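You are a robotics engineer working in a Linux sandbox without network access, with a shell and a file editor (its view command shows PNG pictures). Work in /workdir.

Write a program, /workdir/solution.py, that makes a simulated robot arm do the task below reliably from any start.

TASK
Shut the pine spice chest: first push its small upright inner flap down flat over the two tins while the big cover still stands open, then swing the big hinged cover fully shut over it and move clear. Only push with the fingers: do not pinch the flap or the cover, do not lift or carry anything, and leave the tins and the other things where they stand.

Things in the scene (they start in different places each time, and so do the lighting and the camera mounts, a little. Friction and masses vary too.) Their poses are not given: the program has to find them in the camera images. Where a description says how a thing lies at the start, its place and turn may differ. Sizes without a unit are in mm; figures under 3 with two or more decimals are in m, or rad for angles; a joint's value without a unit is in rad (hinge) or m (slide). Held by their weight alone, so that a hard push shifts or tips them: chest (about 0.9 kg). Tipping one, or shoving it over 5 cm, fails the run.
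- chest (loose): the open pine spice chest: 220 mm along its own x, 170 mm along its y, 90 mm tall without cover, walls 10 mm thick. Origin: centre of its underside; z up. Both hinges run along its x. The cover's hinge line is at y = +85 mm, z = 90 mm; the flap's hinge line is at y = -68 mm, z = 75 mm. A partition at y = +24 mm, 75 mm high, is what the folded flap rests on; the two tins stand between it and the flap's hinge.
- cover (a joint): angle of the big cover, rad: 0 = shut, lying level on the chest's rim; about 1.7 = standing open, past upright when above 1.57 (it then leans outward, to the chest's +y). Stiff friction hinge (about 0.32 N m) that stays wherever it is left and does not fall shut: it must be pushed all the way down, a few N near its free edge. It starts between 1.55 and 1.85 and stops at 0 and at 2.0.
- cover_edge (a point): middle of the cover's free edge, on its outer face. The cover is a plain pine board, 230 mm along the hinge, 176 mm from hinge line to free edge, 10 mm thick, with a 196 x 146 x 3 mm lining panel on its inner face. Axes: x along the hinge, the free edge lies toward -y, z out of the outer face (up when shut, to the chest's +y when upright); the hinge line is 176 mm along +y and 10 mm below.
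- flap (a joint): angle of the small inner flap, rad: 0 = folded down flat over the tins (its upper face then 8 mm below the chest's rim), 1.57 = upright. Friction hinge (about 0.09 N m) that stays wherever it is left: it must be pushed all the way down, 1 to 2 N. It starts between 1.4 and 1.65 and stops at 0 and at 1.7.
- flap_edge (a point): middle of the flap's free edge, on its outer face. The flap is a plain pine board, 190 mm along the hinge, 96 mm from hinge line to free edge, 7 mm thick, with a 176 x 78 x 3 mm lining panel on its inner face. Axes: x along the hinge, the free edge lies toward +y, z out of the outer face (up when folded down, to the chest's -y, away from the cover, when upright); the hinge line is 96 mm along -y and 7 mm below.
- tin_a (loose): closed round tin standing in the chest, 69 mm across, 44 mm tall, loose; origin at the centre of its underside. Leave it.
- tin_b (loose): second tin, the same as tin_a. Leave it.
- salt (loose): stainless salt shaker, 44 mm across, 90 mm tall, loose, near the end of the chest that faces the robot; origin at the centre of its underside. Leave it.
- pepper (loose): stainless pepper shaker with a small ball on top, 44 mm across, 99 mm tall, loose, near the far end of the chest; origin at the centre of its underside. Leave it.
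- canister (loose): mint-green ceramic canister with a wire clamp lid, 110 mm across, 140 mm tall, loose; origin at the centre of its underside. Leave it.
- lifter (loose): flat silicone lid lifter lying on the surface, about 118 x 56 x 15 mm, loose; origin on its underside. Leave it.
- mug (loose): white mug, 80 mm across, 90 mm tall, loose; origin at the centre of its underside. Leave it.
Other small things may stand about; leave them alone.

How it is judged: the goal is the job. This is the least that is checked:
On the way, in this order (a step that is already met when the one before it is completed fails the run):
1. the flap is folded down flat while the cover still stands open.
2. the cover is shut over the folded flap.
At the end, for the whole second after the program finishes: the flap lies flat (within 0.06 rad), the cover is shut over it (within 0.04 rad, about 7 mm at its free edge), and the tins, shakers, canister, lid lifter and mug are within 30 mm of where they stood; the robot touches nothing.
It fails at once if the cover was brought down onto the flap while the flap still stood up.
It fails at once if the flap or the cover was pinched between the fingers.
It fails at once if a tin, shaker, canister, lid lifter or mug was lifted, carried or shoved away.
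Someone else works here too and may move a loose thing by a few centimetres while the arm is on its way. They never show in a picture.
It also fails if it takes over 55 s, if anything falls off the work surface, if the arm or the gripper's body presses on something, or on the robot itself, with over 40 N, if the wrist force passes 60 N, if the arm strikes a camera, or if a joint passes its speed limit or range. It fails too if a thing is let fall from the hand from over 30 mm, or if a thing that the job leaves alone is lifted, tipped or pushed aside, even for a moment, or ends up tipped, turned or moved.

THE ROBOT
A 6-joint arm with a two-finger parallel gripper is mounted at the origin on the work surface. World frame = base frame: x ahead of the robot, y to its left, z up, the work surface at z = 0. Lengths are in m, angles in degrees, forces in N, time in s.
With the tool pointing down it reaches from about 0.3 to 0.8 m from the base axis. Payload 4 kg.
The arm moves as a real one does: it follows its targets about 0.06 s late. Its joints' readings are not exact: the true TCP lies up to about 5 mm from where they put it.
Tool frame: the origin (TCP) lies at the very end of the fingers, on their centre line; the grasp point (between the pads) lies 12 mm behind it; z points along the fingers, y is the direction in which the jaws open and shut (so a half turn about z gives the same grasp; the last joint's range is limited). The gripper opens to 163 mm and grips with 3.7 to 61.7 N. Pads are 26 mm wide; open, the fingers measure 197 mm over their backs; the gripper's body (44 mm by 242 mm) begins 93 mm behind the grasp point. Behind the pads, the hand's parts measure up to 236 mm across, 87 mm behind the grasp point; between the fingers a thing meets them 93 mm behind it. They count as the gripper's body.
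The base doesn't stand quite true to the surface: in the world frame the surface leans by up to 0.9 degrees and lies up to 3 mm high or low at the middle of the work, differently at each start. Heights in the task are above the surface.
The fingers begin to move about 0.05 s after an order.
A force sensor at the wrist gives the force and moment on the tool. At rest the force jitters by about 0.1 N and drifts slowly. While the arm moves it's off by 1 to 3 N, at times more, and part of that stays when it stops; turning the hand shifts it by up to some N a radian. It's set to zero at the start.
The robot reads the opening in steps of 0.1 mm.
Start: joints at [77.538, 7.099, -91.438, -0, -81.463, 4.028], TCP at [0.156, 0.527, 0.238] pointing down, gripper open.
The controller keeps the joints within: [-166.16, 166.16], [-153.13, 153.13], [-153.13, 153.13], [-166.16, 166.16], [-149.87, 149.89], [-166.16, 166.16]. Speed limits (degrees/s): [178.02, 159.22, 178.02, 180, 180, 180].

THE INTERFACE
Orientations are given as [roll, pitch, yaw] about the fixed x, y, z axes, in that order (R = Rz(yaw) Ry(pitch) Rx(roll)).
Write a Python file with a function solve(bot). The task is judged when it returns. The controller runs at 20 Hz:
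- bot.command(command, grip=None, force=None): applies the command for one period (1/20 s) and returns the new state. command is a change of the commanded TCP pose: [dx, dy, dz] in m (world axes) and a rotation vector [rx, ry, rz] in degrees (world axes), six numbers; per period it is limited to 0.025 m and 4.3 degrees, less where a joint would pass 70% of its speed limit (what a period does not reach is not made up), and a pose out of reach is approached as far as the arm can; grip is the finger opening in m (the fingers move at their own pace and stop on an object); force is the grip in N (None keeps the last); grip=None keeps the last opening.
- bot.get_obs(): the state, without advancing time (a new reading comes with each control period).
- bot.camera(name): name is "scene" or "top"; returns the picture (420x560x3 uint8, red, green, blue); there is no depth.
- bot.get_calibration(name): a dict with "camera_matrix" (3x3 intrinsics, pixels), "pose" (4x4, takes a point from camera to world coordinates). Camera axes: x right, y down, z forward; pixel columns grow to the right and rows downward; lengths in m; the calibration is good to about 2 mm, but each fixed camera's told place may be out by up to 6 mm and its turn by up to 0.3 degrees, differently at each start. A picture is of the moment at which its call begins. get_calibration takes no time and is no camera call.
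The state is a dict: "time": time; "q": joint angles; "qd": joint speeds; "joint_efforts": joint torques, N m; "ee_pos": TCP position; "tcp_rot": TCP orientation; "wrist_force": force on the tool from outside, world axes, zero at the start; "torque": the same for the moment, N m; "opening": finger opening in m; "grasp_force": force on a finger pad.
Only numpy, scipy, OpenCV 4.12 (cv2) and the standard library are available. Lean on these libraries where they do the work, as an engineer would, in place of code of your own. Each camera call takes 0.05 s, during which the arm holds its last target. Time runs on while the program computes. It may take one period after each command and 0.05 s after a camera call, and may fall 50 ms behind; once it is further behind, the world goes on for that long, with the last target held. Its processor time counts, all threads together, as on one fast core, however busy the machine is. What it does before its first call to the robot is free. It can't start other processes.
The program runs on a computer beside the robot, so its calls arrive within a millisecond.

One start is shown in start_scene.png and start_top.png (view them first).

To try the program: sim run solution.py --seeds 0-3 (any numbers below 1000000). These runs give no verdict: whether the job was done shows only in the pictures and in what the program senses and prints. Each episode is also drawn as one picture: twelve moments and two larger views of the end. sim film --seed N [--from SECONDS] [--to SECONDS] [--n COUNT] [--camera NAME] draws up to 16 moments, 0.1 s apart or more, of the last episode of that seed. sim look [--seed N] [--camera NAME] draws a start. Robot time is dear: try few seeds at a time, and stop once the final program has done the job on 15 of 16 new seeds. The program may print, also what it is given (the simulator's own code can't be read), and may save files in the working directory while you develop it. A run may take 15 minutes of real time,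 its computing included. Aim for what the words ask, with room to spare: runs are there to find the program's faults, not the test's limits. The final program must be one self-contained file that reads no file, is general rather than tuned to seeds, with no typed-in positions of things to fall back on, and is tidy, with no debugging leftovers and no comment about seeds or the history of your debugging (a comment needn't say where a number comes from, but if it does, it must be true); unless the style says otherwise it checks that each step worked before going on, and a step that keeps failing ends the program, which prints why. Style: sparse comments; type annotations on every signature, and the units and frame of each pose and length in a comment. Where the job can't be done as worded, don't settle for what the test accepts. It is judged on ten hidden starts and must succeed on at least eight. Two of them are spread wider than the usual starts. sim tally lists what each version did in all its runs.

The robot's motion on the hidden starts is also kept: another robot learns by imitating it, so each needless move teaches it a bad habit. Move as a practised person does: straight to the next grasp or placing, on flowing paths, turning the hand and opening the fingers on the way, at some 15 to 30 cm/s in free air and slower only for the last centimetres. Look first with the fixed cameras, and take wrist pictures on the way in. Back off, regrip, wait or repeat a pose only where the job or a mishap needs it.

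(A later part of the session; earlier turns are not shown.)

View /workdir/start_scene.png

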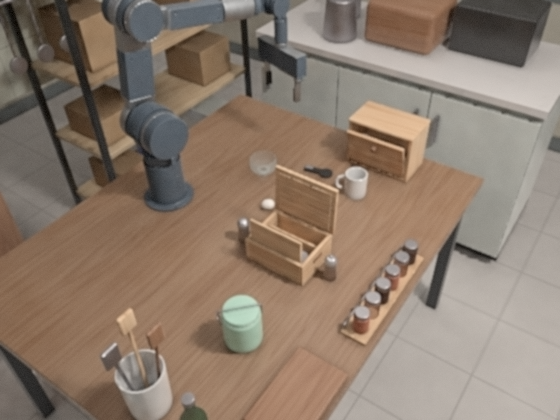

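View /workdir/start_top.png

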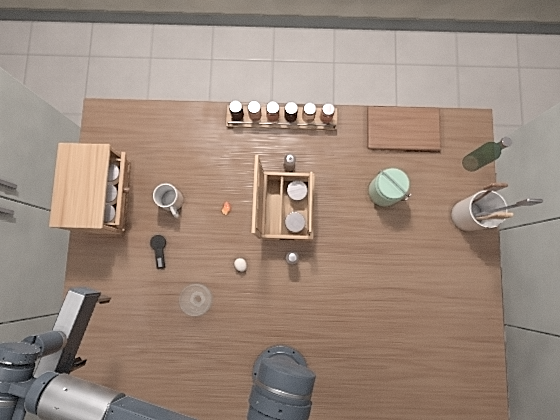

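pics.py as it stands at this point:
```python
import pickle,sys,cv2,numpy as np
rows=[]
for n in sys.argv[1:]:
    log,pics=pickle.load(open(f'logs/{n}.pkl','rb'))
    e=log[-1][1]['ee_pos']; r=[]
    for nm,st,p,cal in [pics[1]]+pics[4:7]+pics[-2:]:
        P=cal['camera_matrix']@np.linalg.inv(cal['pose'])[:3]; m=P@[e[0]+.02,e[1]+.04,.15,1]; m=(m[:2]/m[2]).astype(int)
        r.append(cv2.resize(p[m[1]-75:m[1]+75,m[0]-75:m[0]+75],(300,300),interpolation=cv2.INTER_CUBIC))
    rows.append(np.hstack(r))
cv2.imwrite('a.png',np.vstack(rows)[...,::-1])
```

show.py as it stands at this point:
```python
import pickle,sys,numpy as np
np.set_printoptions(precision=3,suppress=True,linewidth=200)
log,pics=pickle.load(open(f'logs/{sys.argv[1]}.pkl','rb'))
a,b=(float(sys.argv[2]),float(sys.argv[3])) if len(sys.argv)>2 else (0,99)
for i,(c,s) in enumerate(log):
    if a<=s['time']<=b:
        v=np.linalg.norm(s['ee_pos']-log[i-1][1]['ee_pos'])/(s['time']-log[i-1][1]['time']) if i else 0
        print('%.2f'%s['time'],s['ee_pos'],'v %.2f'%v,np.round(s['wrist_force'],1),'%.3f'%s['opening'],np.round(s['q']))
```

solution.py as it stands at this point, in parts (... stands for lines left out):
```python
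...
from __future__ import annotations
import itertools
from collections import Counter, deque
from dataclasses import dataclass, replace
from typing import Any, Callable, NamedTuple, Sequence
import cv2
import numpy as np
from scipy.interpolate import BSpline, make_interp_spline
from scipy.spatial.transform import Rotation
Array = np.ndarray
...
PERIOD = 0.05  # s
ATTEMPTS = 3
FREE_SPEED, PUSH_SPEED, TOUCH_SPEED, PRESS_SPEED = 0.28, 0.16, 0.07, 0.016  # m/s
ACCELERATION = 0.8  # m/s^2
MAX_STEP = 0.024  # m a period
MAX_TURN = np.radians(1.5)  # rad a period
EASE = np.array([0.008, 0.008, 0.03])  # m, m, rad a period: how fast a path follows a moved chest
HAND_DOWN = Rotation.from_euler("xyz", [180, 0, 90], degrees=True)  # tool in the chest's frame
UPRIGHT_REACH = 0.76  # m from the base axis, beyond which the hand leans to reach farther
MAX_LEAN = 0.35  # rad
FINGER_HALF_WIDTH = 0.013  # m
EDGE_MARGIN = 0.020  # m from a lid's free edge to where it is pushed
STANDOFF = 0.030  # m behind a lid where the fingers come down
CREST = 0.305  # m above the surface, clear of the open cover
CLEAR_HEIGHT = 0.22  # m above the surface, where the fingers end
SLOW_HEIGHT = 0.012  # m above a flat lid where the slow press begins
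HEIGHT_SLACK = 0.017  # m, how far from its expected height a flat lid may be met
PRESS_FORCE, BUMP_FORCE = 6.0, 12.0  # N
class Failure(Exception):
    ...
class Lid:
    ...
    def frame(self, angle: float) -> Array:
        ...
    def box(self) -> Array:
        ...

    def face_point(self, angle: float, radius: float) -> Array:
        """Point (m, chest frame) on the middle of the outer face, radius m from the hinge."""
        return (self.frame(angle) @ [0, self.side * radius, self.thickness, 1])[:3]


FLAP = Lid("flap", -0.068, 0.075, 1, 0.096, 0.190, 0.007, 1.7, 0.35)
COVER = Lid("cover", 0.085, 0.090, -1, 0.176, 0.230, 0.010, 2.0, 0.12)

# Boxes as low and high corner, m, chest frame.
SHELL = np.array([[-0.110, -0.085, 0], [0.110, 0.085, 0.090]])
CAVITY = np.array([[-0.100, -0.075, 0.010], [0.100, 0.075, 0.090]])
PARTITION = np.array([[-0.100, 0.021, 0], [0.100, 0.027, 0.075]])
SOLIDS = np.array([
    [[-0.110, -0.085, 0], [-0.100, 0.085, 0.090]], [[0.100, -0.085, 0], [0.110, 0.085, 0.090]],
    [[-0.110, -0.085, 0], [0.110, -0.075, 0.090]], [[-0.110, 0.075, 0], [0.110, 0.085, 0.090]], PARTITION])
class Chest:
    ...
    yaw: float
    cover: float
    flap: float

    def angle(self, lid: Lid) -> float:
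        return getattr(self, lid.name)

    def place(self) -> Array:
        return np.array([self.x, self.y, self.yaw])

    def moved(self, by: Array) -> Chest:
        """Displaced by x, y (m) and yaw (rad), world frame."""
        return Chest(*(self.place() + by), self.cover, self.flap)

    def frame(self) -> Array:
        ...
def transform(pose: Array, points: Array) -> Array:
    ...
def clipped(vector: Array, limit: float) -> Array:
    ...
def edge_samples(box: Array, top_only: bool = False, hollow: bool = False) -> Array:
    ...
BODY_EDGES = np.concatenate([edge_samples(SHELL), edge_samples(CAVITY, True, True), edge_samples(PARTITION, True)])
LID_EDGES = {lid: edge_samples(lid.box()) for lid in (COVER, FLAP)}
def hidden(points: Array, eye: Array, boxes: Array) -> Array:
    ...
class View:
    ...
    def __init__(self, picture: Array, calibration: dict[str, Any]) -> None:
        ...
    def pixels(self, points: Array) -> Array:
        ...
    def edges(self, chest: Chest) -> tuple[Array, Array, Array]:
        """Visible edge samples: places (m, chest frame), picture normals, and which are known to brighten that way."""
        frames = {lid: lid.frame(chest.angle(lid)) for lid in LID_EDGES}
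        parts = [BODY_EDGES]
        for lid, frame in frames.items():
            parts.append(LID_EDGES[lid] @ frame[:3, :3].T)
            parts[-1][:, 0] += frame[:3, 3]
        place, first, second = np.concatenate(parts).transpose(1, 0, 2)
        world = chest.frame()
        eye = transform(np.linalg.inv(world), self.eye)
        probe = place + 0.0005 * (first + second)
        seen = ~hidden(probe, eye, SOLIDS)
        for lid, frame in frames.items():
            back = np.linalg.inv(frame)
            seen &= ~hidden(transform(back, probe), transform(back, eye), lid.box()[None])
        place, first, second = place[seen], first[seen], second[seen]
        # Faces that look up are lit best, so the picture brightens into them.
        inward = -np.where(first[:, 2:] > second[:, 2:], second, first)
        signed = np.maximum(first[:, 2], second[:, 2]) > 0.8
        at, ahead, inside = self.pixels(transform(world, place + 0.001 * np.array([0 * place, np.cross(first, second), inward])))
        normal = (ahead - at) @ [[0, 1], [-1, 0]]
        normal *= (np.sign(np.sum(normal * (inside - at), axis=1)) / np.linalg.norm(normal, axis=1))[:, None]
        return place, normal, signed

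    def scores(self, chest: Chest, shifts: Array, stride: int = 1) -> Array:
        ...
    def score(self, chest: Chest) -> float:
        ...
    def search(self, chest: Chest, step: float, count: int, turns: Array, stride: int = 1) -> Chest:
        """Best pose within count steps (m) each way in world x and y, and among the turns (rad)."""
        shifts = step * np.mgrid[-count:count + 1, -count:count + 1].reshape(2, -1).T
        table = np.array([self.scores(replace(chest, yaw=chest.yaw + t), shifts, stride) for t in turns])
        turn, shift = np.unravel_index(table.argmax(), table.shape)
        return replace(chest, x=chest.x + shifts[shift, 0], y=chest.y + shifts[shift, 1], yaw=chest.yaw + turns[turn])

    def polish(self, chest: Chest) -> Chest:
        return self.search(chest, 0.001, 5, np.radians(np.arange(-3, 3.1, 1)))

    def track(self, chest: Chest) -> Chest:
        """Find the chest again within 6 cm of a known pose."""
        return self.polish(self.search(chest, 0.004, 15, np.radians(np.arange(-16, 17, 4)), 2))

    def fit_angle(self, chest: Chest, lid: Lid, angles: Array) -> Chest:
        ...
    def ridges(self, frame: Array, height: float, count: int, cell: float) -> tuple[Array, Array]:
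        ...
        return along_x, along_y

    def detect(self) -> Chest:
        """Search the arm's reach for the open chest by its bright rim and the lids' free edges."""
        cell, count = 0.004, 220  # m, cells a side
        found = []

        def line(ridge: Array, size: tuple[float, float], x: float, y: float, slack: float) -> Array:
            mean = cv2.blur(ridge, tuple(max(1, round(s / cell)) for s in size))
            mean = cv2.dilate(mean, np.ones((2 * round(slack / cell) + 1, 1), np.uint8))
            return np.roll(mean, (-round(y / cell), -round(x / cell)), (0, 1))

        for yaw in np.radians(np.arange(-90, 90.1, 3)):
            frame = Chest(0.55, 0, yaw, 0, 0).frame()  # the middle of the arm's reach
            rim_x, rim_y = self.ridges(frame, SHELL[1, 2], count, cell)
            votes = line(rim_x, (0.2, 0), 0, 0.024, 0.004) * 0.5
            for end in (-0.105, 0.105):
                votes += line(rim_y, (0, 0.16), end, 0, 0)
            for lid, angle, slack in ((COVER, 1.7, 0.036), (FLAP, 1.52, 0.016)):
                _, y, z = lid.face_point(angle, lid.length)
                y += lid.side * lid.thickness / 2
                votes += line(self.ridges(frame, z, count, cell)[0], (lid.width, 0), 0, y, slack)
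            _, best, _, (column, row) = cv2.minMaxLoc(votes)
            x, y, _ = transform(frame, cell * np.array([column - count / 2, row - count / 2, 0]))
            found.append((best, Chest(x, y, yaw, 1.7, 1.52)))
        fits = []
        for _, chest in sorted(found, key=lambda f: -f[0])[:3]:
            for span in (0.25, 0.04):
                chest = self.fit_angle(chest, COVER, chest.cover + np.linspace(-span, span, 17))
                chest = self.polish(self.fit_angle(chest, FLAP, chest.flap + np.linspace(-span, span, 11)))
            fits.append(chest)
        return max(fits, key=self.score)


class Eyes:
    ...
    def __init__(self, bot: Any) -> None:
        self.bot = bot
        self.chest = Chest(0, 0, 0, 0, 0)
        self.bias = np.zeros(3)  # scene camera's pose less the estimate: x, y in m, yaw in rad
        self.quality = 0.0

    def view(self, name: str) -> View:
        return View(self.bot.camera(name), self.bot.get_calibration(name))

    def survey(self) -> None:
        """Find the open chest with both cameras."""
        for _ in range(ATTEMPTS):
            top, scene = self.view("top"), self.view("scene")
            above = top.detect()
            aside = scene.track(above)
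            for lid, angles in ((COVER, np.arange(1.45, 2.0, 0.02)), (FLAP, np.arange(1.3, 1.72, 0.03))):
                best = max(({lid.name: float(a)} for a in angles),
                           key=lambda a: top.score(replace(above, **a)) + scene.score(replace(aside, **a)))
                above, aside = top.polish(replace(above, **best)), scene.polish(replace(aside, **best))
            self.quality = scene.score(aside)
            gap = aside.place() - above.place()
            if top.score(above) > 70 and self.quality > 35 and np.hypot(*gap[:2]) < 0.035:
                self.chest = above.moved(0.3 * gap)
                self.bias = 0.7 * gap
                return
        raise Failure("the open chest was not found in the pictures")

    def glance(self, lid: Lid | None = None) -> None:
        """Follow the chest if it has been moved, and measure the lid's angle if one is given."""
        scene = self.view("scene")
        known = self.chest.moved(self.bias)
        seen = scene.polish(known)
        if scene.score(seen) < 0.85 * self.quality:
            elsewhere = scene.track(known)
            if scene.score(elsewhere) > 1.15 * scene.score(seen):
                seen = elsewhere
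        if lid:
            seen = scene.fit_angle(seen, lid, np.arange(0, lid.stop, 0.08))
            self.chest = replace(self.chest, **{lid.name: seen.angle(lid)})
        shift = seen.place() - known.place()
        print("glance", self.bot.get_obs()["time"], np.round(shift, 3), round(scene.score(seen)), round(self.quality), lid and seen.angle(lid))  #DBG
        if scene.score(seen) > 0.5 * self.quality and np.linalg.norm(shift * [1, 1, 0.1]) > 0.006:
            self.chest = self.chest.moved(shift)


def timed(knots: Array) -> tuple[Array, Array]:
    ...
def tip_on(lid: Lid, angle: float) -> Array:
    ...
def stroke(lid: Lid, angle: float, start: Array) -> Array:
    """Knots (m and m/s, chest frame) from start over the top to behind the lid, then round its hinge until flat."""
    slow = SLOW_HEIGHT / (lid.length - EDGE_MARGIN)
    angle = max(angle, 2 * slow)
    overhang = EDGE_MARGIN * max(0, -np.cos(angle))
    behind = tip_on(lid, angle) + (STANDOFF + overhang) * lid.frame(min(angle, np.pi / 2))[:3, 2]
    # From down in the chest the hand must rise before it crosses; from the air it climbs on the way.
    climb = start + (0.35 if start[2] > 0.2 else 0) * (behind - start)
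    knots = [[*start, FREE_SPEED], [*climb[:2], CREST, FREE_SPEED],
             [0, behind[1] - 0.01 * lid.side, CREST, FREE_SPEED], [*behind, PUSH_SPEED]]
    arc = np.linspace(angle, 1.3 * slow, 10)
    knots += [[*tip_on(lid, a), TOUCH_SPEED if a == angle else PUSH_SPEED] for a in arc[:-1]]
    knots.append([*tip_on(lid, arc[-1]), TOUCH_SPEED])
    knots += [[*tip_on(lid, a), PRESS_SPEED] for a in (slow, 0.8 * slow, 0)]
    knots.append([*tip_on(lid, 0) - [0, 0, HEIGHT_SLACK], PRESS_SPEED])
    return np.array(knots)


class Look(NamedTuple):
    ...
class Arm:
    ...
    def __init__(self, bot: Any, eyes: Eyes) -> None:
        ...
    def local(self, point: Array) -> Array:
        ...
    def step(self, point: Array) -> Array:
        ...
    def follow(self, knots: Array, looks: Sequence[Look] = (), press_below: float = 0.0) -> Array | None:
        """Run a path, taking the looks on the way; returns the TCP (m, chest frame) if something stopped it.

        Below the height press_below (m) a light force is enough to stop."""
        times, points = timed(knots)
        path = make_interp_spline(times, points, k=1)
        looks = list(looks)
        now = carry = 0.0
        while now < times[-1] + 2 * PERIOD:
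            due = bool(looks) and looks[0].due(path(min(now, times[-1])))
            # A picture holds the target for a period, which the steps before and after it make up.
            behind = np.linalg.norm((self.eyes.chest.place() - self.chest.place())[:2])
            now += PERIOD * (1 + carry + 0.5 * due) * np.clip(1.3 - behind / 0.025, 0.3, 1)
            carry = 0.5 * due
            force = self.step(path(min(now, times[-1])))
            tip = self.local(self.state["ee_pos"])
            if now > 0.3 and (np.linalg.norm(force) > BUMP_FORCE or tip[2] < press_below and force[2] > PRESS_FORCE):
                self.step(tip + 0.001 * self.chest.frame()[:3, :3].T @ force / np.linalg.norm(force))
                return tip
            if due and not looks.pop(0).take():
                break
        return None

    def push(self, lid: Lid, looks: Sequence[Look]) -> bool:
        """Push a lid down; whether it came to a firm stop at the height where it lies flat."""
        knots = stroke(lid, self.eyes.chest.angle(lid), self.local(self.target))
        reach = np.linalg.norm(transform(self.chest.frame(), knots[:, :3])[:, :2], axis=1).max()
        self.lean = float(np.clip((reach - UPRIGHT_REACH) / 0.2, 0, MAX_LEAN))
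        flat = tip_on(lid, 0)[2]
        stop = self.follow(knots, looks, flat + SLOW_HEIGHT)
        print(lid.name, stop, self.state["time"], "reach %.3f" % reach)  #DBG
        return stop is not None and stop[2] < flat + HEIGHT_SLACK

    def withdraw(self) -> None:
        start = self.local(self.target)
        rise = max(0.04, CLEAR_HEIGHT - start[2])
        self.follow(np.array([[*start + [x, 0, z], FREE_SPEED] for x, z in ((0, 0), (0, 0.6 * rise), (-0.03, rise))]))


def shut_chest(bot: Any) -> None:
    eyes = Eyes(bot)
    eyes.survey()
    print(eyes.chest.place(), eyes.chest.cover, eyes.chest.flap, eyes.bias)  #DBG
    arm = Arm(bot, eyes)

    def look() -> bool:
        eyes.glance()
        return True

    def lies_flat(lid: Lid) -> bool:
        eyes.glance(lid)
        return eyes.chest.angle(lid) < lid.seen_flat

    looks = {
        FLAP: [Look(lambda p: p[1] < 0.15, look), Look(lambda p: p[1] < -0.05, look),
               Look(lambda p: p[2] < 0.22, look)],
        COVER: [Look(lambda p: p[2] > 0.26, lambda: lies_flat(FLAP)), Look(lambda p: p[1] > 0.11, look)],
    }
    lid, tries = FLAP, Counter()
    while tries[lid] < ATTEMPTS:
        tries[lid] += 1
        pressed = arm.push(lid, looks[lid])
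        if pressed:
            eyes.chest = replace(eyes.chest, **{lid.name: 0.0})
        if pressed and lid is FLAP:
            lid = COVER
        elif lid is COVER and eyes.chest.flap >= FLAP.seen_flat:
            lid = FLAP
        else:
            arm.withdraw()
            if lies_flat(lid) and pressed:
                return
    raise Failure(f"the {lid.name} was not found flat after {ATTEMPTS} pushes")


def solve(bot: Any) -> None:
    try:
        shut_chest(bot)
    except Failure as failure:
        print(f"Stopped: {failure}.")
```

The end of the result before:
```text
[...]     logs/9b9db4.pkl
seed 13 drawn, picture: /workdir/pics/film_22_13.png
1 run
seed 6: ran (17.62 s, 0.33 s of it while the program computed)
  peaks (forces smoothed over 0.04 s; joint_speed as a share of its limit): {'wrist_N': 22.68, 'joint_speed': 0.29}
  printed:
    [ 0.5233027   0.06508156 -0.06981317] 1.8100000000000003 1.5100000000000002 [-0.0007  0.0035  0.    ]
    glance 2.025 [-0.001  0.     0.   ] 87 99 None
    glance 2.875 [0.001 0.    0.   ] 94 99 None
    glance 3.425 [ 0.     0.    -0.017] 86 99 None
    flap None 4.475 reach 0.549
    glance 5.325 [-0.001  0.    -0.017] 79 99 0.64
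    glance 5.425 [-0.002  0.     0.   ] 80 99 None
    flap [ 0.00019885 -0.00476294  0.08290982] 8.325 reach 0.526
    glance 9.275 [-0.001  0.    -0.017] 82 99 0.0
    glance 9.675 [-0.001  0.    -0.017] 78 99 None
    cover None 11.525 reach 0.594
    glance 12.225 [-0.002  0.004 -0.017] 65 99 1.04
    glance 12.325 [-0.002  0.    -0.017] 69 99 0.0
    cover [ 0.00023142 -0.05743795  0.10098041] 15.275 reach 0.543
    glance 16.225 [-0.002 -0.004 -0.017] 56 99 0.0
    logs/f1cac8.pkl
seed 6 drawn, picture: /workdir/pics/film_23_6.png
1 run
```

```bash
cd /workdir; python3 pics.py 8bdd3c 9b9db4 f1cac8; python3 show.py 8bdd3c 3.2 4.6
```

View /workdir/a.png

View /workdir/pics/film_22_13.png

```text
3.23 [ 0.532 -0.03   0.244] v 0.17 [ 1.7 -0.5 -0.5] 0.000 [  1.   4. -94.   0. -82. -80.]
3.28 [ 0.533 -0.031  0.235] v 0.18 [ 2.  -0.   1.3] 0.000 [  1.   4. -95.   0. -81. -80.]
3.33 [ 0.533 -0.031  0.225] v 0.20 [ 1.9 -0.6  0.6] 0.000 [  1.   5. -96.   0. -80. -80.]
3.38 [ 0.533 -0.03   0.215] v 0.21 [2.  0.6 1.2] 0.000 [  1.   5. -96.   0. -78. -80.]
3.48 [ 0.529 -0.029  0.195] v 0.20 [ 2.1  2.  -1.6] 0.000 [  1.   5. -98.   0. -76. -80.]
3.53 [ 0.523 -0.032  0.19 ] v 0.17 [ 2.2  2.4 -0.8] 0.000 [  1.   5. -99.   0. -76. -80.]
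3.58 [ 0.515 -0.038  0.186] v 0.22 [1.2 2.  0.5] 0.000 [   0.    4. -101.    0.  -76.  -80.]
3.63 [ 0.507 -0.044  0.184] v 0.21 [-1.3  0.6 -0.5] 0.000 [  -1.    3. -102.    0.  -75.  -80.]
3.68 [ 0.503 -0.049  0.18 ] v 0.14 [-1.6 -1.4  1. ] 0.000 [  -1.    2. -104.    0.  -74.  -80.]
3.73 [ 0.502 -0.051  0.175] v 0.11 [ 1.  -0.9  1.8] 0.000 [  -1.    2. -104.    0.  -74.  -80.]
3.78 [ 0.502 -0.051  0.169] v 0.13 [ 0.1 -0.3  0.4] 0.000 [  -1.    2. -105.    0.  -73.  -79.]
3.83 [ 0.501 -0.05   0.161] v 0.14 [ 0.2 -1.1 -0.3] 0.000 [  -1.    2. -105.    0.  -72.  -79.]
3.88 [ 0.501 -0.048  0.156] v 0.13 [-1.1 -0.4 -2.4] 0.000 [  -1.    3. -106.    0.  -72.  -78.]
3.93 [ 0.501 -0.044  0.152] v 0.10 [ 0.2 -0.5 -0.8] 0.000 [  -1.    3. -106.    0.  -71.  -77.]
3.98 [ 0.501 -0.04   0.15 ] v 0.10 [-0.3 -1.2 -0.6] 0.000 [  -0.    3. -106.    0.  -71.  -77.]
4.03 [ 0.502 -0.034  0.15 ] v 0.10 [ 0.  -0.6 -2. ] 0.000 [   0.    4. -106.    0.  -71.  -76.]
4.08 [ 0.503 -0.029  0.15 ] v 0.10 [-0.2 -0.1 -1.6] 0.000 [   1.    4. -105.    0.  -71.  -75.]
4.13 [ 0.505 -0.024  0.15 ] v 0.11 [-1.3 -2.5 -2.4] 0.000 [   2.    4. -105.    0.  -71.  -75.]
4.18 [ 0.507 -0.018  0.15 ] v 0.13 [-1.6 -4.1 -0.4] 0.000 [   2.    4. -105.    0.  -71.  -74.]
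4.23 [ 0.509 -0.011  0.149] v 0.15 [-0.5 -2.3 -0.7] 0.000 [   3.    4. -105.    0.  -71.  -73.]
4.28 [ 0.512 -0.003  0.147] v 0.17 [-0.7 -1.  -2. ] 0.000 [   4.    5. -105.    0.  -71.  -72.]
4.33 [0.514 0.004 0.143] v 0.17 [-1.1  0.   0.8] 0.000 [   5.    5. -105.    0.  -70.  -71.]
4.38 [0.516 0.011 0.139] v 0.17 [-0.9  0.   2. ] 0.000 [   5.    6. -105.    0.  -70.  -70.]
4.43 [0.517 0.017 0.134] v 0.17 [-0.  -1.2  2. ] 0.000 [   6.    6. -105.    0.  -69.  -70.]
4.48 [0.519 0.023 0.128] v 0.16 [-0.9  0.  -0.2] 0.000 [   7.    7. -105.    0.  -68.  -69.]
4.53 [0.521 0.028 0.122] v 0.16 [-0.3 -0.   0.1] 0.000 [   7.    7. -105.    0.  -68.  -69.]
4.58 [0.523 0.033 0.116] v 0.15 [-0.7  1.3 -0.1] 0.000 [   8.    8. -105.    0.  -67.  -68.]
```

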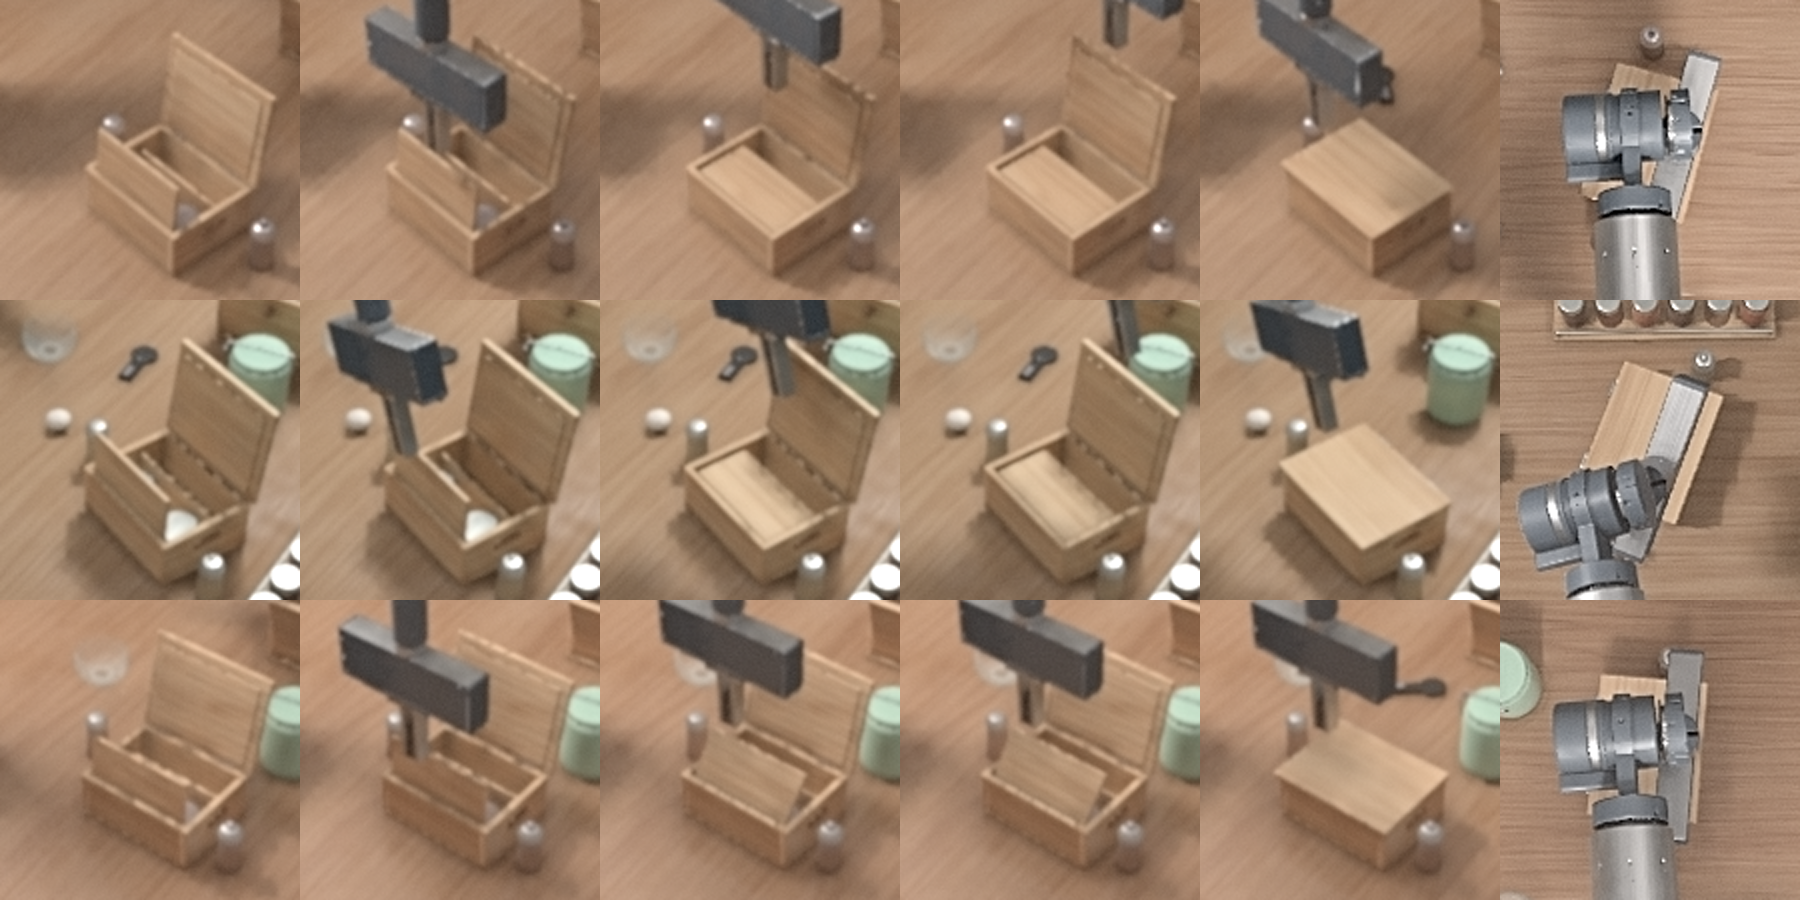

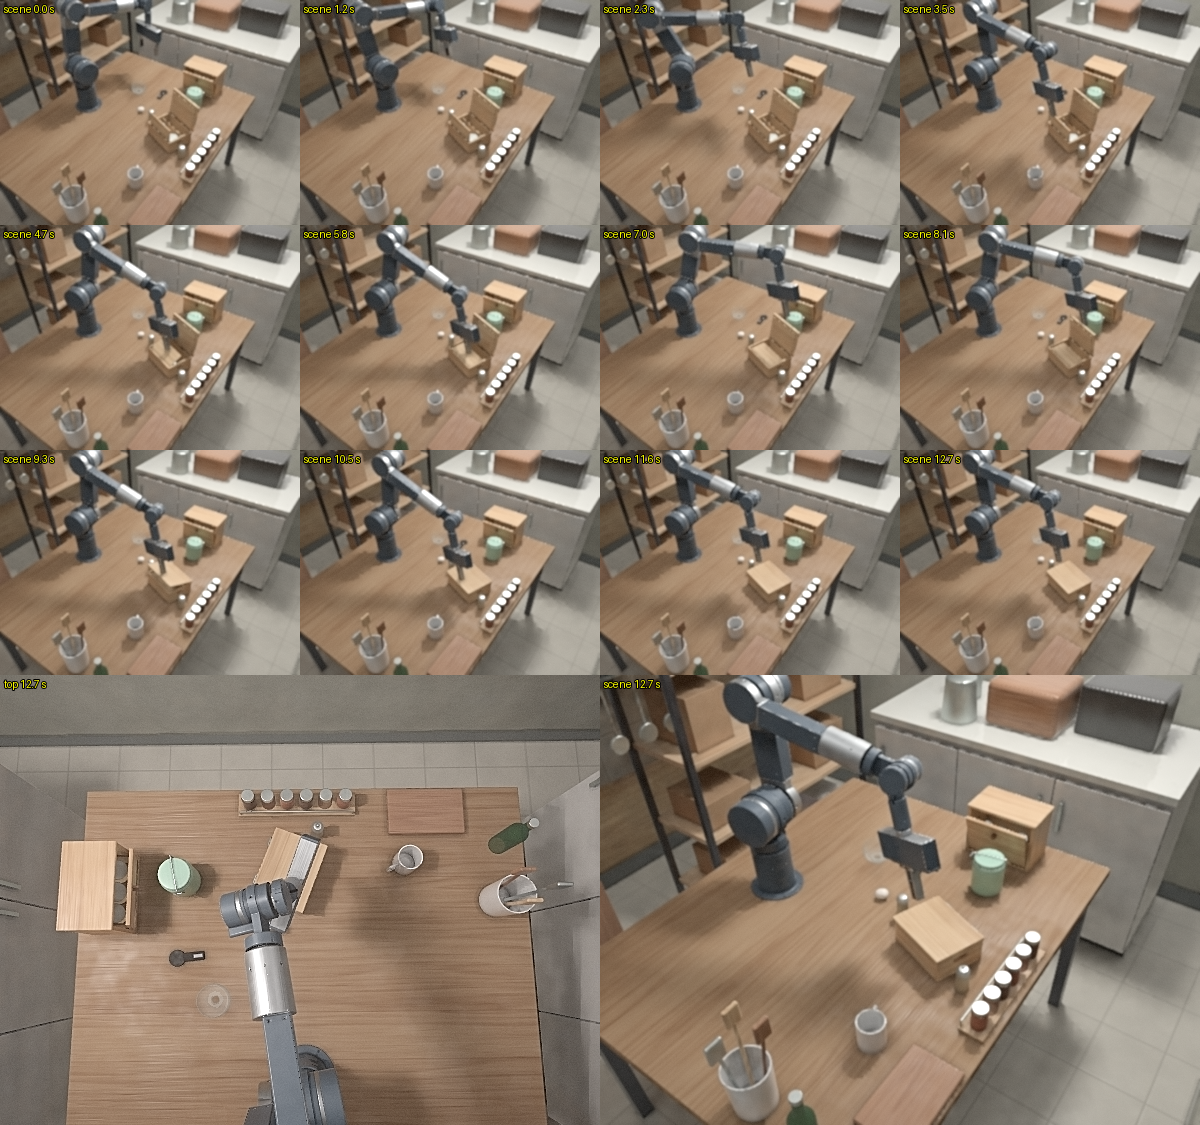

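```bash
cd /workdir; python3 - <<'E'
s=open('solution.py').read()
s="".join(l for l in s.splitlines(True) if "#DBG" not in l)
def rep(a,b):
    global s
    assert s.count(a)==1,a
    s=s.replace(a,b)
rep("2.0, 0.12)","2.0, 0.2)")
rep('''    # From down in the chest the hand must rise before it crosses; from the air it climbs on the way.
    climb = start + (0.35 if start[2] > 0.2 else 0) * (behind - start)''','''    # Near the chest the hand rises before it crosses; from afar it climbs on the way.
    climb = start + (0.35 if np.hypot(*start[:2]) > 0.28 else 0) * (behind - start)''')
rep('''        self.chest = Chest(0, 0, 0, 0, 0)
        self.bias = np.zeros(3)  # scene camera's pose less the estimate: x, y in m, yaw in rad
        self.quality = 0.0
''','''        self.chest, self.bias, self.quality = self.survey()
''')
rep('''    def survey(self) -> None:
        """Find the open chest with both cameras."""''','''    def survey(self) -> tuple[Chest, Array, float]:
        """Find the open chest with both cameras.

        Also gives the scene camera's offset from that pose (x, y in m, yaw in rad, world frame) and its score."""''')
rep("self.quality = scene.score(aside)\n","quality = scene.score(aside)\n")
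rep("and self.quality > 35","and quality > 35")
rep('''                self.chest = above.moved(0.3 * gap)
                self.bias = 0.7 * gap
                return
''','''                return above.moved(0.3 * gap), 0.7 * gap, quality
''')
rep("    eyes.survey()\n","")
rep('''            self.chest = self.chest.moved(shift)
''','''            self.chest = self.chest.moved(shift)
            print(f"The chest is seen {1000 * np.hypot(*shift[:2]):.0f} mm from where it was.")
''')
rep('''        return stop is not None and stop[2] < flat + HEIGHT_SLACK
''','''        pressed = stop is not None and stop[2] < flat + HEIGHT_SLACK
        print(f"The {lid.name} " + (f"stopped {1000 * stop[2]:.0f} mm above the surface." if pressed else "is not down."))
        return pressed
''')
rep('''    looks = {
''','''    def flap_down() -> bool:
        return lies_flat(FLAP) if eyes.chest.cover > 1.4 else look()

    # Points are the TCP, m, chest frame.
    looks = {
''')
rep("lambda: lies_flat(FLAP))","flap_down)")
rep('''        shut_chest(bot)
''','''        shut_chest(bot)
        print("The chest is shut.")
''')
rep("    def place(self) -> Array:\n",'    def place(self) -> Array:\n        """x, y (m) and yaw (rad), world frame."""\n')
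rep("    def withdraw(self) -> None:\n",'    def withdraw(self) -> None:\n        """Lift the fingers clear of the chest."""\n')
rep("    def polish(self, chest: Chest) -> Chest:\n",'    def polish(self, chest: Chest) -> Chest:\n        """Refine a pose that is right to within 5 mm."""\n')
rep('''        at, ahead, inside = self.pixels(transform(world, place + 0.001 * np.array([0 * place, np.cross(first, second), inward])))
''','''        at, ahead, inside = (self.pixels(transform(world, place + 0.001 * d)) for d in (0, np.cross(first, second), inward))
''')
rep('''float, slack: float) -> Array:
''','''float, slack: float) -> Array:
            """Votes of a line of that size at x, y, give or take slack in y (all in m, chest frame)."""
''')
rep('''            # A picture holds the target for a period, which the steps before and after it make up.
            behind = np.linalg.norm((self.eyes.chest.place() - self.chest.place())[:2])
            now += PERIOD * (1 + carry + 0.5 * due) * np.clip(1.3 - behind / 0.025, 0.3, 1)
''','''            lag = np.linalg.norm((self.eyes.chest.place() - self.chest.place())[:2])
            pace = np.clip(1.3 - lag / 0.025, 0.3, 1)  # slow down while catching up with a moved chest
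            # A picture holds the target for a period, which the steps before and after it make up.
            now += PERIOD * pace * (1 + carry + 0.5 * due)
''')
rep("# the middle of the arm's reach","# the middle of the arm's reach, m, world frame")
open('solution.py','w').write(s)
E
cat solution.py; awk 'length>120' solution.py
```

```text
"""Shut the spice chest: push the flap flat, then swing the cover shut over it."""
from __future__ import annotations

import itertools
from collections import Counter, deque
from dataclasses import dataclass, replace
from typing import Any, Callable, NamedTuple, Sequence

import cv2
import numpy as np
from scipy.interpolate import BSpline, make_interp_spline
from scipy.spatial.transform import Rotation

Array = np.ndarray
cv2.setNumThreads(1)

PERIOD = 0.05  # s
ATTEMPTS = 3
FREE_SPEED, PUSH_SPEED, TOUCH_SPEED, PRESS_SPEED = 0.28, 0.16, 0.07, 0.016  # m/s
ACCELERATION = 0.8  # m/s^2
MAX_STEP = 0.024  # m a period
MAX_TURN = np.radians(1.5)  # rad a period
EASE = np.array([0.008, 0.008, 0.03])  # m, m, rad a period: how fast a path follows a moved chest
HAND_DOWN = Rotation.from_euler("xyz", [180, 0, 90], degrees=True)  # tool in the chest's frame
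UPRIGHT_REACH = 0.76  # m from the base axis, beyond which the hand leans to reach farther
MAX_LEAN = 0.35  # rad
FINGER_HALF_WIDTH = 0.013  # m
EDGE_MARGIN = 0.020  # m from a lid's free edge to where it is pushed
STANDOFF = 0.030  # m behind a lid where the fingers come down
CREST = 0.305  # m above the surface, clear of the open cover
CLEAR_HEIGHT = 0.22  # m above the surface, where the fingers end
SLOW_HEIGHT = 0.012  # m above a flat lid where the slow press begins
HEIGHT_SLACK = 0.017  # m, how far from its expected height a flat lid may be met
PRESS_FORCE, BUMP_FORCE = 6.0, 12.0  # N


class Failure(Exception):
    """A step that could not be done."""


@dataclass(frozen=True)
class Lid:
    """A hinged board. Lengths in m, chest frame."""
    name: str
    hinge_y: float
    hinge_z: float
    side: int  # sign of the chest's y toward which the free edge lies when shut
    length: float
    width: float
    thickness: float
    stop: float  # rad, fully open
    seen_flat: float  # rad, below which a picture agrees that it is flat

    def frame(self, angle: float) -> Array:
        """4x4 pose (m, chest frame) at an angle (rad): origin on the hinge, z out of the outer face."""
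        c, s = np.cos(angle), self.side * np.sin(angle)
        return np.array([[1, 0, 0, 0], [0, c, -s, self.hinge_y], [0, s, c, self.hinge_z], [0, 0, 0, 1]])

    def box(self) -> Array:
        """Low and high corner, m, in the lid's own frame."""
        low, high = sorted((0.0, self.side * self.length))
        return np.array([[-self.width / 2, low, 0], [self.width / 2, high, self.thickness]])

    def face_point(self, angle: float, radius: float) -> Array:
        """Point (m, chest frame) on the middle of the outer face, radius m from the hinge."""
        return (self.frame(angle) @ [0, self.side * radius, self.thickness, 1])[:3]


FLAP = Lid("flap", -0.068, 0.075, 1, 0.096, 0.190, 0.007, 1.7, 0.35)
COVER = Lid("cover", 0.085, 0.090, -1, 0.176, 0.230, 0.010, 2.0, 0.2)

# Boxes as low and high corner, m, chest frame.
SHELL = np.array([[-0.110, -0.085, 0], [0.110, 0.085, 0.090]])
CAVITY = np.array([[-0.100, -0.075, 0.010], [0.100, 0.075, 0.090]])
PARTITION = np.array([[-0.100, 0.021, 0], [0.100, 0.027, 0.075]])
SOLIDS = np.array([
    [[-0.110, -0.085, 0], [-0.100, 0.085, 0.090]], [[0.100, -0.085, 0], [0.110, 0.085, 0.090]],
    [[-0.110, -0.085, 0], [0.110, -0.075, 0.090]], [[-0.110, 0.075, 0], [0.110, 0.085, 0.090]], PARTITION])


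@dataclass(frozen=True)
class Chest:
    """x, y in m and yaw in rad, world frame; hinge angles in rad."""
    x: float
    y: float
    yaw: float
    cover: float
    flap: float

    def angle(self, lid: Lid) -> float:
        return getattr(self, lid.name)

    def place(self) -> Array:
        """x, y (m) and yaw (rad), world frame."""
        return np.array([self.x, self.y, self.yaw])

    def moved(self, by: Array) -> Chest:
        """Displaced by x, y (m) and yaw (rad), world frame."""
        return Chest(*(self.place() + by), self.cover, self.flap)

    def frame(self) -> Array:
        """4x4 pose, m, chest to world."""
        c, s = np.cos(self.yaw), np.sin(self.yaw)
        return np.array([[c, -s, 0, self.x], [s, c, 0, self.y], [0, 0, 1, 0], [0, 0, 0, 1]])


def transform(pose: Array, points: Array) -> Array:
    """Apply a 4x4 pose or a 3x4 projection to points (m)."""
    return points @ pose[:3, :3].T + pose[:3, 3]


def clipped(vector: Array, limit: float) -> Array:
    return vector * min(1, limit / (np.linalg.norm(vector) + 1e-12))


def edge_samples(box: Array, top_only: bool = False, hollow: bool = False) -> Array:
    """Samples along a box's long edges, (n, 3, 3): place (m, box's frame) and both face normals."""
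    rows = []
    for axis, i, j in itertools.product(range(3), (0, 1), (0, 1)):
        a, b = [k for k in range(3) if k != axis]
        if top_only and (b != 2 or j == 0):
            continue
        count = int((box[1, axis] - box[0, axis]) / 0.016)
        for along in np.linspace(*box[:, axis], count + 2)[1:-1]:
            row = np.zeros((3, 3))
            row[0, [axis, a, b]] = along, box[i, a], box[j, b]
            row[1, a], row[2, b] = (2 * i - 1) * (-1 if hollow else 1), 2 * j - 1
            rows.append(row)
    return np.array(rows)


BODY_EDGES = np.concatenate([edge_samples(SHELL), edge_samples(CAVITY, True, True), edge_samples(PARTITION, True)])
LID_EDGES = {lid: edge_samples(lid.box()) for lid in (COVER, FLAP)}


def hidden(points: Array, eye: Array, boxes: Array) -> Array:
    """Whether a box lies between each point and the eye (all in m, in one frame)."""
    t = (boxes[:, :, :, None] - points.T) / (eye - points).T
    enter, leave = t.min(axis=1).max(axis=1), t.max(axis=1).min(axis=1)
    return (leave > np.maximum(enter, 0)).any(axis=0)


class View:
    """One picture, against which poses of the chest's edge model are scored."""

    def __init__(self, picture: Array, calibration: dict[str, Any]) -> None:
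        pose = np.array(calibration["pose"], float)
        self.eye = pose[:3, 3]  # m, world frame
        self.projection = np.array(calibration["camera_matrix"]) @ np.linalg.inv(pose)[:3]
        red, green, blue = cv2.split(cv2.GaussianBlur(picture.astype(np.float32), (0, 0), 0.8))
        self.shade = cv2.log(green + 10)
        wood = cv2.erode((red > 1.1 * blue).astype(np.uint8), np.ones((3, 3), np.uint8))
        self.slope = cv2.merge([cv2.Sobel(self.shade, cv2.CV_32F, dx, 1 - dx, scale=1 / 8) * wood for dx in (1, 0)])

    def pixels(self, points: Array) -> Array:
        """Pixels of points (m, world frame)."""
        p = transform(self.projection, points)
        return p[..., :2] / p[..., 2:]

    def edges(self, chest: Chest) -> tuple[Array, Array, Array]:
        """Visible edge samples: places (m, chest frame), picture normals, and which are known to brighten that way."""
        frames = {lid: lid.frame(chest.angle(lid)) for lid in LID_EDGES}
        parts = [BODY_EDGES]
        for lid, frame in frames.items():
            parts.append(LID_EDGES[lid] @ frame[:3, :3].T)
            parts[-1][:, 0] += frame[:3, 3]
        place, first, second = np.concatenate(parts).transpose(1, 0, 2)
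        world = chest.frame()
        eye = transform(np.linalg.inv(world), self.eye)
        probe = place + 0.0005 * (first + second)
        seen = ~hidden(probe, eye, SOLIDS)
        for lid, frame in frames.items():
            back = np.linalg.inv(frame)
            seen &= ~hidden(transform(back, probe), transform(back, eye), lid.box()[None])
        place, first, second = place[seen], first[seen], second[seen]
        # Faces that look up are lit best, so the picture brightens into them.
        inward = -np.where(first[:, 2:] > second[:, 2:], second, first)
        signed = np.maximum(first[:, 2], second[:, 2]) > 0.8
        at, ahead, inside = (self.pixels(transform(world, place + 0.001 * d)) for d in (0, np.cross(first, second), inward))
        normal = (ahead - at) @ [[0, 1], [-1, 0]]
        normal *= (np.sign(np.sum(normal * (inside - at), axis=1)) / np.linalg.norm(normal, axis=1))[:, None]
        return place, normal, signed

    def scores(self, chest: Chest, shifts: Array, stride: int = 1) -> Array:
        """Edge evidence for the chest displaced by each shift (x, y in m, world frame)."""
        place, normal, signed = (a[::stride] for a in self.edges(chest))
        at = transform(self.projection, transform(chest.frame(), place)).astype(np.float32)
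        moved = (shifts @ self.projection[:, :2].T).astype(np.float32)
        u, v, w = (at[:, k] + moved[:, k, None] for k in range(3))
        slope = cv2.remap(self.slope, u / w, v / w, cv2.INTER_LINEAR)
        normal = normal.astype(np.float32)
        response = np.tanh((slope[..., 0] * normal[:, 0] + slope[..., 1] * normal[:, 1]) / 0.07)
        return stride * (response[:, signed].sum(axis=1) + 0.7 * (np.abs(response[:, ~signed]) - 0.25).sum(axis=1))

    def score(self, chest: Chest) -> float:
        return float(self.scores(chest, np.zeros((1, 2)))[0])

    def search(self, chest: Chest, step: float, count: int, turns: Array, stride: int = 1) -> Chest:
        """Best pose within count steps (m) each way in world x and y, and among the turns (rad)."""
        shifts = step * np.mgrid[-count:count + 1, -count:count + 1].reshape(2, -1).T
        table = np.array([self.scores(replace(chest, yaw=chest.yaw + t), shifts, stride) for t in turns])
        turn, shift = np.unravel_index(table.argmax(), table.shape)
        return replace(chest, x=chest.x + shifts[shift, 0], y=chest.y + shifts[shift, 1], yaw=chest.yaw + turns[turn])

    def polish(self, chest: Chest) -> Chest:
        """Refine a pose that is right to within 5 mm."""
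        return self.search(chest, 0.001, 5, np.radians(np.arange(-3, 3.1, 1)))

    def track(self, chest: Chest) -> Chest:
        """Find the chest again within 6 cm of a known pose."""
        return self.polish(self.search(chest, 0.004, 15, np.radians(np.arange(-16, 17, 4)), 2))

    def fit_angle(self, chest: Chest, lid: Lid, angles: Array) -> Chest:
        """The chest with that lid at the best of the angles (rad)."""
        return max((replace(chest, **{lid.name: float(a)}) for a in angles), key=self.score)

    def ridges(self, frame: Array, height: float, count: int, cell: float) -> tuple[Array, Array]:
        """Bright lines along x and along y in a level grid (cell and height in m) centred on a world pose."""
        grid = np.array([[cell, 0, -cell * count / 2], [0, cell, -cell * count / 2], [0, 0, height], [0, 0, 1]])
        flat = cv2.warpPerspective(self.shade, self.projection @ frame @ grid, (count, count),
                                   flags=cv2.INTER_LINEAR | cv2.WARP_INVERSE_MAP, borderMode=cv2.BORDER_REPLICATE)
        along_x, along_y = (np.tanh((flat - np.maximum(np.roll(flat, 2, k), np.roll(flat, -2, k))).clip(0) / 0.15)
                            for k in (0, 1))
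        return along_x, along_y

    def detect(self) -> Chest:
        """Search the arm's reach for the open chest by its bright rim and the lids' free edges."""
        cell, count = 0.004, 220  # m, cells a side
        found = []

        def line(ridge: Array, size: tuple[float, float], x: float, y: float, slack: float) -> Array:
            """Votes of a line of that size at x, y, give or take slack in y (all in m, chest frame)."""
            mean = cv2.blur(ridge, tuple(max(1, round(s / cell)) for s in size))
            mean = cv2.dilate(mean, np.ones((2 * round(slack / cell) + 1, 1), np.uint8))
            return np.roll(mean, (-round(y / cell), -round(x / cell)), (0, 1))

        for yaw in np.radians(np.arange(-90, 90.1, 3)):
            frame = Chest(0.55, 0, yaw, 0, 0).frame()  # the middle of the arm's reach, m, world frame
            rim_x, rim_y = self.ridges(frame, SHELL[1, 2], count, cell)
            votes = line(rim_x, (0.2, 0), 0, 0.024, 0.004) * 0.5
            for end in (-0.105, 0.105):
                votes += line(rim_y, (0, 0.16), end, 0, 0)
            for lid, angle, slack in ((COVER, 1.7, 0.036), (FLAP, 1.52, 0.016)):
                _, y, z = lid.face_point(angle, lid.length)
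                y += lid.side * lid.thickness / 2
                votes += line(self.ridges(frame, z, count, cell)[0], (lid.width, 0), 0, y, slack)
            _, best, _, (column, row) = cv2.minMaxLoc(votes)
            x, y, _ = transform(frame, cell * np.array([column - count / 2, row - count / 2, 0]))
            found.append((best, Chest(x, y, yaw, 1.7, 1.52)))
        fits = []
        for _, chest in sorted(found, key=lambda f: -f[0])[:3]:
            for span in (0.25, 0.04):
                chest = self.fit_angle(chest, COVER, chest.cover + np.linspace(-span, span, 17))
                chest = self.polish(self.fit_angle(chest, FLAP, chest.flap + np.linspace(-span, span, 11)))
            fits.append(chest)
        return max(fits, key=self.score)


class Eyes:
    """Keeps the estimate of the chest, in the world frame."""

    def __init__(self, bot: Any) -> None:
        self.bot = bot
        self.chest, self.bias, self.quality = self.survey()

    def view(self, name: str) -> View:
        return View(self.bot.camera(name), self.bot.get_calibration(name))

    def survey(self) -> tuple[Chest, Array, float]:
        """Find the open chest with both cameras.

        Also gives the scene camera's offset from that pose (x, y in m, yaw in rad, world frame) and its score."""
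        for _ in range(ATTEMPTS):
            top, scene = self.view("top"), self.view("scene")
            above = top.detect()
            aside = scene.track(above)
            for lid, angles in ((COVER, np.arange(1.45, 2.0, 0.02)), (FLAP, np.arange(1.3, 1.72, 0.03))):
                best = max(({lid.name: float(a)} for a in angles),
                           key=lambda a: top.score(replace(above, **a)) + scene.score(replace(aside, **a)))
                above, aside = top.polish(replace(above, **best)), scene.polish(replace(aside, **best))
            quality = scene.score(aside)
            gap = aside.place() - above.place()
            if top.score(above) > 70 and quality > 35 and np.hypot(*gap[:2]) < 0.035:
                return above.moved(0.3 * gap), 0.7 * gap, quality
        raise Failure("the open chest was not found in the pictures")

    def glance(self, lid: Lid | None = None) -> None:
        """Follow the chest if it has been moved, and measure the lid's angle if one is given."""
        scene = self.view("scene")
        known = self.chest.moved(self.bias)
        seen = scene.polish(known)
        if scene.score(seen) < 0.85 * self.quality:
            elsewhere = scene.track(known)
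            if scene.score(elsewhere) > 1.15 * scene.score(seen):
                seen = elsewhere
        if lid:
            seen = scene.fit_angle(seen, lid, np.arange(0, lid.stop, 0.08))
            self.chest = replace(self.chest, **{lid.name: seen.angle(lid)})
        shift = seen.place() - known.place()
        if scene.score(seen) > 0.5 * self.quality and np.linalg.norm(shift * [1, 1, 0.1]) > 0.006:
            self.chest = self.chest.moved(shift)
            print(f"The chest is seen {1000 * np.hypot(*shift[:2]):.0f} mm from where it was.")


def timed(knots: Array) -> tuple[Array, Array]:
    """Round off knots (x, y, z in m; speed in m/s) into a rest-to-rest path: times (s) and points (m)."""
    spans = len(knots) - 2
    spline = BSpline(np.r_[0, 0, np.arange(spans + 1), spans, spans], knots, 2)
    u = np.linspace(0, spans, 40 * spans)
    points, speed = spline(u)[:, :3], spline(u)[:, 3]
    d1, d2 = spline(u, 1)[:, :3], spline(u, 2)[:, :3]
    bend = np.linalg.norm(np.cross(d1, d2), axis=1) / (np.linalg.norm(d1, axis=1) ** 3 + 1e-12)
    squared = np.minimum(speed ** 2, ACCELERATION / (bend + 1e-9))
    squared[[0, -1]] = 0
    steps = np.linalg.norm(np.diff(points, axis=0), axis=1)
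    gain = 2 * ACCELERATION * np.r_[0, np.cumsum(steps)]
    squared = np.minimum(gain + np.minimum.accumulate(squared - gain),
                         np.minimum.accumulate((squared + gain)[::-1])[::-1] - gain)
    speed = np.sqrt(squared.clip(1e-8))
    return np.r_[0, np.cumsum(2 * steps / (speed[1:] + speed[:-1]))], points


def tip_on(lid: Lid, angle: float) -> Array:
    """TCP (m, chest frame) that sets the fingertips' leading corner on the lid's outer face at an angle (rad)."""
    return lid.face_point(angle, lid.length - EDGE_MARGIN) - [0, lid.side * FINGER_HALF_WIDTH, 0]


def stroke(lid: Lid, angle: float, start: Array) -> Array:
    """Knots (m and m/s, chest frame) from start over the top to behind the lid, then round its hinge until flat."""
    slow = SLOW_HEIGHT / (lid.length - EDGE_MARGIN)
    angle = max(angle, 2 * slow)
    overhang = EDGE_MARGIN * max(0, -np.cos(angle))
    behind = tip_on(lid, angle) + (STANDOFF + overhang) * lid.frame(min(angle, np.pi / 2))[:3, 2]
    # Near the chest the hand rises before it crosses; from afar it climbs on the way.
    climb = start + (0.35 if np.hypot(*start[:2]) > 0.28 else 0) * (behind - start)
    knots = [[*start, FREE_SPEED], [*climb[:2], CREST, FREE_SPEED],
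             [0, behind[1] - 0.01 * lid.side, CREST, FREE_SPEED], [*behind, PUSH_SPEED]]
    arc = np.linspace(angle, 1.3 * slow, 10)
    knots += [[*tip_on(lid, a), TOUCH_SPEED if a == angle else PUSH_SPEED] for a in arc[:-1]]
    knots.append([*tip_on(lid, arc[-1]), TOUCH_SPEED])
    knots += [[*tip_on(lid, a), PRESS_SPEED] for a in (slow, 0.8 * slow, 0)]
    knots.append([*tip_on(lid, 0) - [0, 0, HEIGHT_SLACK], PRESS_SPEED])
    return np.array(knots)


class Look(NamedTuple):
    """A picture taken on the way."""
    due: Callable[[Array], bool]  # of the TCP, m, chest frame
    take: Callable[[], bool]  # false ends the path


class Arm:
    """Runs paths laid out in the chest's frame, with the shut fingers pointing down."""

    def __init__(self, bot: Any, eyes: Eyes) -> None:
        self.bot, self.eyes = bot, eyes
        self.state = bot.get_obs()
        self.target = np.array(self.state["ee_pos"], float)  # commanded TCP, m, world frame
        self.rotation = Rotation.from_euler("xyz", self.state["tcp_rot"], degrees=True)  # commanded, world frame
        self.lean = 0.0  # rad, fingers toward the chest's +x
        self.chest = eyes.chest  # eases toward the estimate
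        self.forces = deque([self.state["wrist_force"]], maxlen=15)  # N, world frame

    def local(self, point: Array) -> Array:
        """A point (m, world frame) in the chest's frame."""
        return transform(np.linalg.inv(self.chest.frame()), np.asarray(point))

    def step(self, point: Array) -> Array:
        """One period toward a point (m, chest frame); returns the sudden part of the wrist force (N, world frame)."""
        self.chest = self.chest.moved(np.clip(0.4 * (self.eyes.chest.place() - self.chest.place()), -EASE, EASE))
        move = clipped(transform(self.chest.frame(), point) - self.target, MAX_STEP)
        # The hand's long side lies along the hinges, where it clears the open cover.
        wanted = Rotation.from_euler("yz", [-self.lean, self.chest.yaw]) * HAND_DOWN
        turn = clipped(0.2 * (wanted * self.rotation.inv()).as_rotvec(), MAX_TURN)
        self.target, self.rotation = self.target + move, Rotation.from_rotvec(turn) * self.rotation
        self.state = self.bot.command([*move, *np.degrees(turn)], grip=0.0, force=10.0)
        self.forces.append(self.state["wrist_force"])
        return self.forces[-1] - np.median(self.forces, axis=0)

    def follow(self, knots: Array, looks: Sequence[Look] = (), press_below: float = 0.0) -> Array | None:
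        """Run a path, taking the looks on the way; returns the TCP (m, chest frame) if something stopped it.

        Below the height press_below (m) a light force is enough to stop."""
        times, points = timed(knots)
        path = make_interp_spline(times, points, k=1)
        looks = list(looks)
        now = carry = 0.0
        while now < times[-1] + 2 * PERIOD:
            due = bool(looks) and looks[0].due(path(min(now, times[-1])))
            lag = np.linalg.norm((self.eyes.chest.place() - self.chest.place())[:2])
            pace = np.clip(1.3 - lag / 0.025, 0.3, 1)  # slow down while catching up with a moved chest
            # A picture holds the target for a period, which the steps before and after it make up.
            now += PERIOD * pace * (1 + carry + 0.5 * due)
            carry = 0.5 * due
            force = self.step(path(min(now, times[-1])))
            tip = self.local(self.state["ee_pos"])
            if now > 0.3 and (np.linalg.norm(force) > BUMP_FORCE or tip[2] < press_below and force[2] > PRESS_FORCE):
                self.step(tip + 0.001 * self.chest.frame()[:3, :3].T @ force / np.linalg.norm(force))
                return tip
            if due and not looks.pop(0).take():
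                break
        return None

    def push(self, lid: Lid, looks: Sequence[Look]) -> bool:
        """Push a lid down; whether it came to a firm stop at the height where it lies flat."""
        knots = stroke(lid, self.eyes.chest.angle(lid), self.local(self.target))
        reach = np.linalg.norm(transform(self.chest.frame(), knots[:, :3])[:, :2], axis=1).max()
        self.lean = float(np.clip((reach - UPRIGHT_REACH) / 0.2, 0, MAX_LEAN))
        flat = tip_on(lid, 0)[2]
        stop = self.follow(knots, looks, flat + SLOW_HEIGHT)
        pressed = stop is not None and stop[2] < flat + HEIGHT_SLACK
        print(f"The {lid.name} " + (f"stopped {1000 * stop[2]:.0f} mm above the surface." if pressed else "is not down."))
        return pressed

    def withdraw(self) -> None:
        """Lift the fingers clear of the chest."""
        start = self.local(self.target)
        rise = max(0.04, CLEAR_HEIGHT - start[2])
        self.follow(np.array([[*start + [x, 0, z], FREE_SPEED] for x, z in ((0, 0), (0, 0.6 * rise), (-0.03, rise))]))


def shut_chest(bot: Any) -> None:
    eyes = Eyes(bot)
    arm = Arm(bot, eyes)

    def look() -> bool:
        eyes.glance()
        return True

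    def lies_flat(lid: Lid) -> bool:
        eyes.glance(lid)
        return eyes.chest.angle(lid) < lid.seen_flat

    def flap_down() -> bool:
        return lies_flat(FLAP) if eyes.chest.cover > 1.4 else look()

    # Points are the TCP, m, chest frame.
    looks = {
        FLAP: [Look(lambda p: p[1] < 0.15, look), Look(lambda p: p[1] < -0.05, look),
               Look(lambda p: p[2] < 0.22, look)],
        COVER: [Look(lambda p: p[2] > 0.26, flap_down), Look(lambda p: p[1] > 0.11, look)],
    }
    lid, tries = FLAP, Counter()
    while tries[lid] < ATTEMPTS:
        tries[lid] += 1
        pressed = arm.push(lid, looks[lid])
        if pressed:
            eyes.chest = replace(eyes.chest, **{lid.name: 0.0})
        if pressed and lid is FLAP:
            lid = COVER
        elif lid is COVER and eyes.chest.flap >= FLAP.seen_flat:
            lid = FLAP
        else:
            arm.withdraw()
            if lies_flat(lid) and pressed:
                return
    raise Failure(f"the {lid.name} was not found flat after {ATTEMPTS} pushes")


def solve(bot: Any) -> None:
    try:
        shut_chest(bot)
        print("The chest is shut.")
    except Failure as failure:
        print(f"Stopped: {failure}.")
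        at, ahead, inside = (self.pixels(transform(world, place + 0.001 * d)) for d in (0, np.cross(first, second), inward))
        print(f"The {lid.name} " + (f"stopped {1000 * stop[2]:.0f} mm above the surface." if pressed else "is not down."))
```

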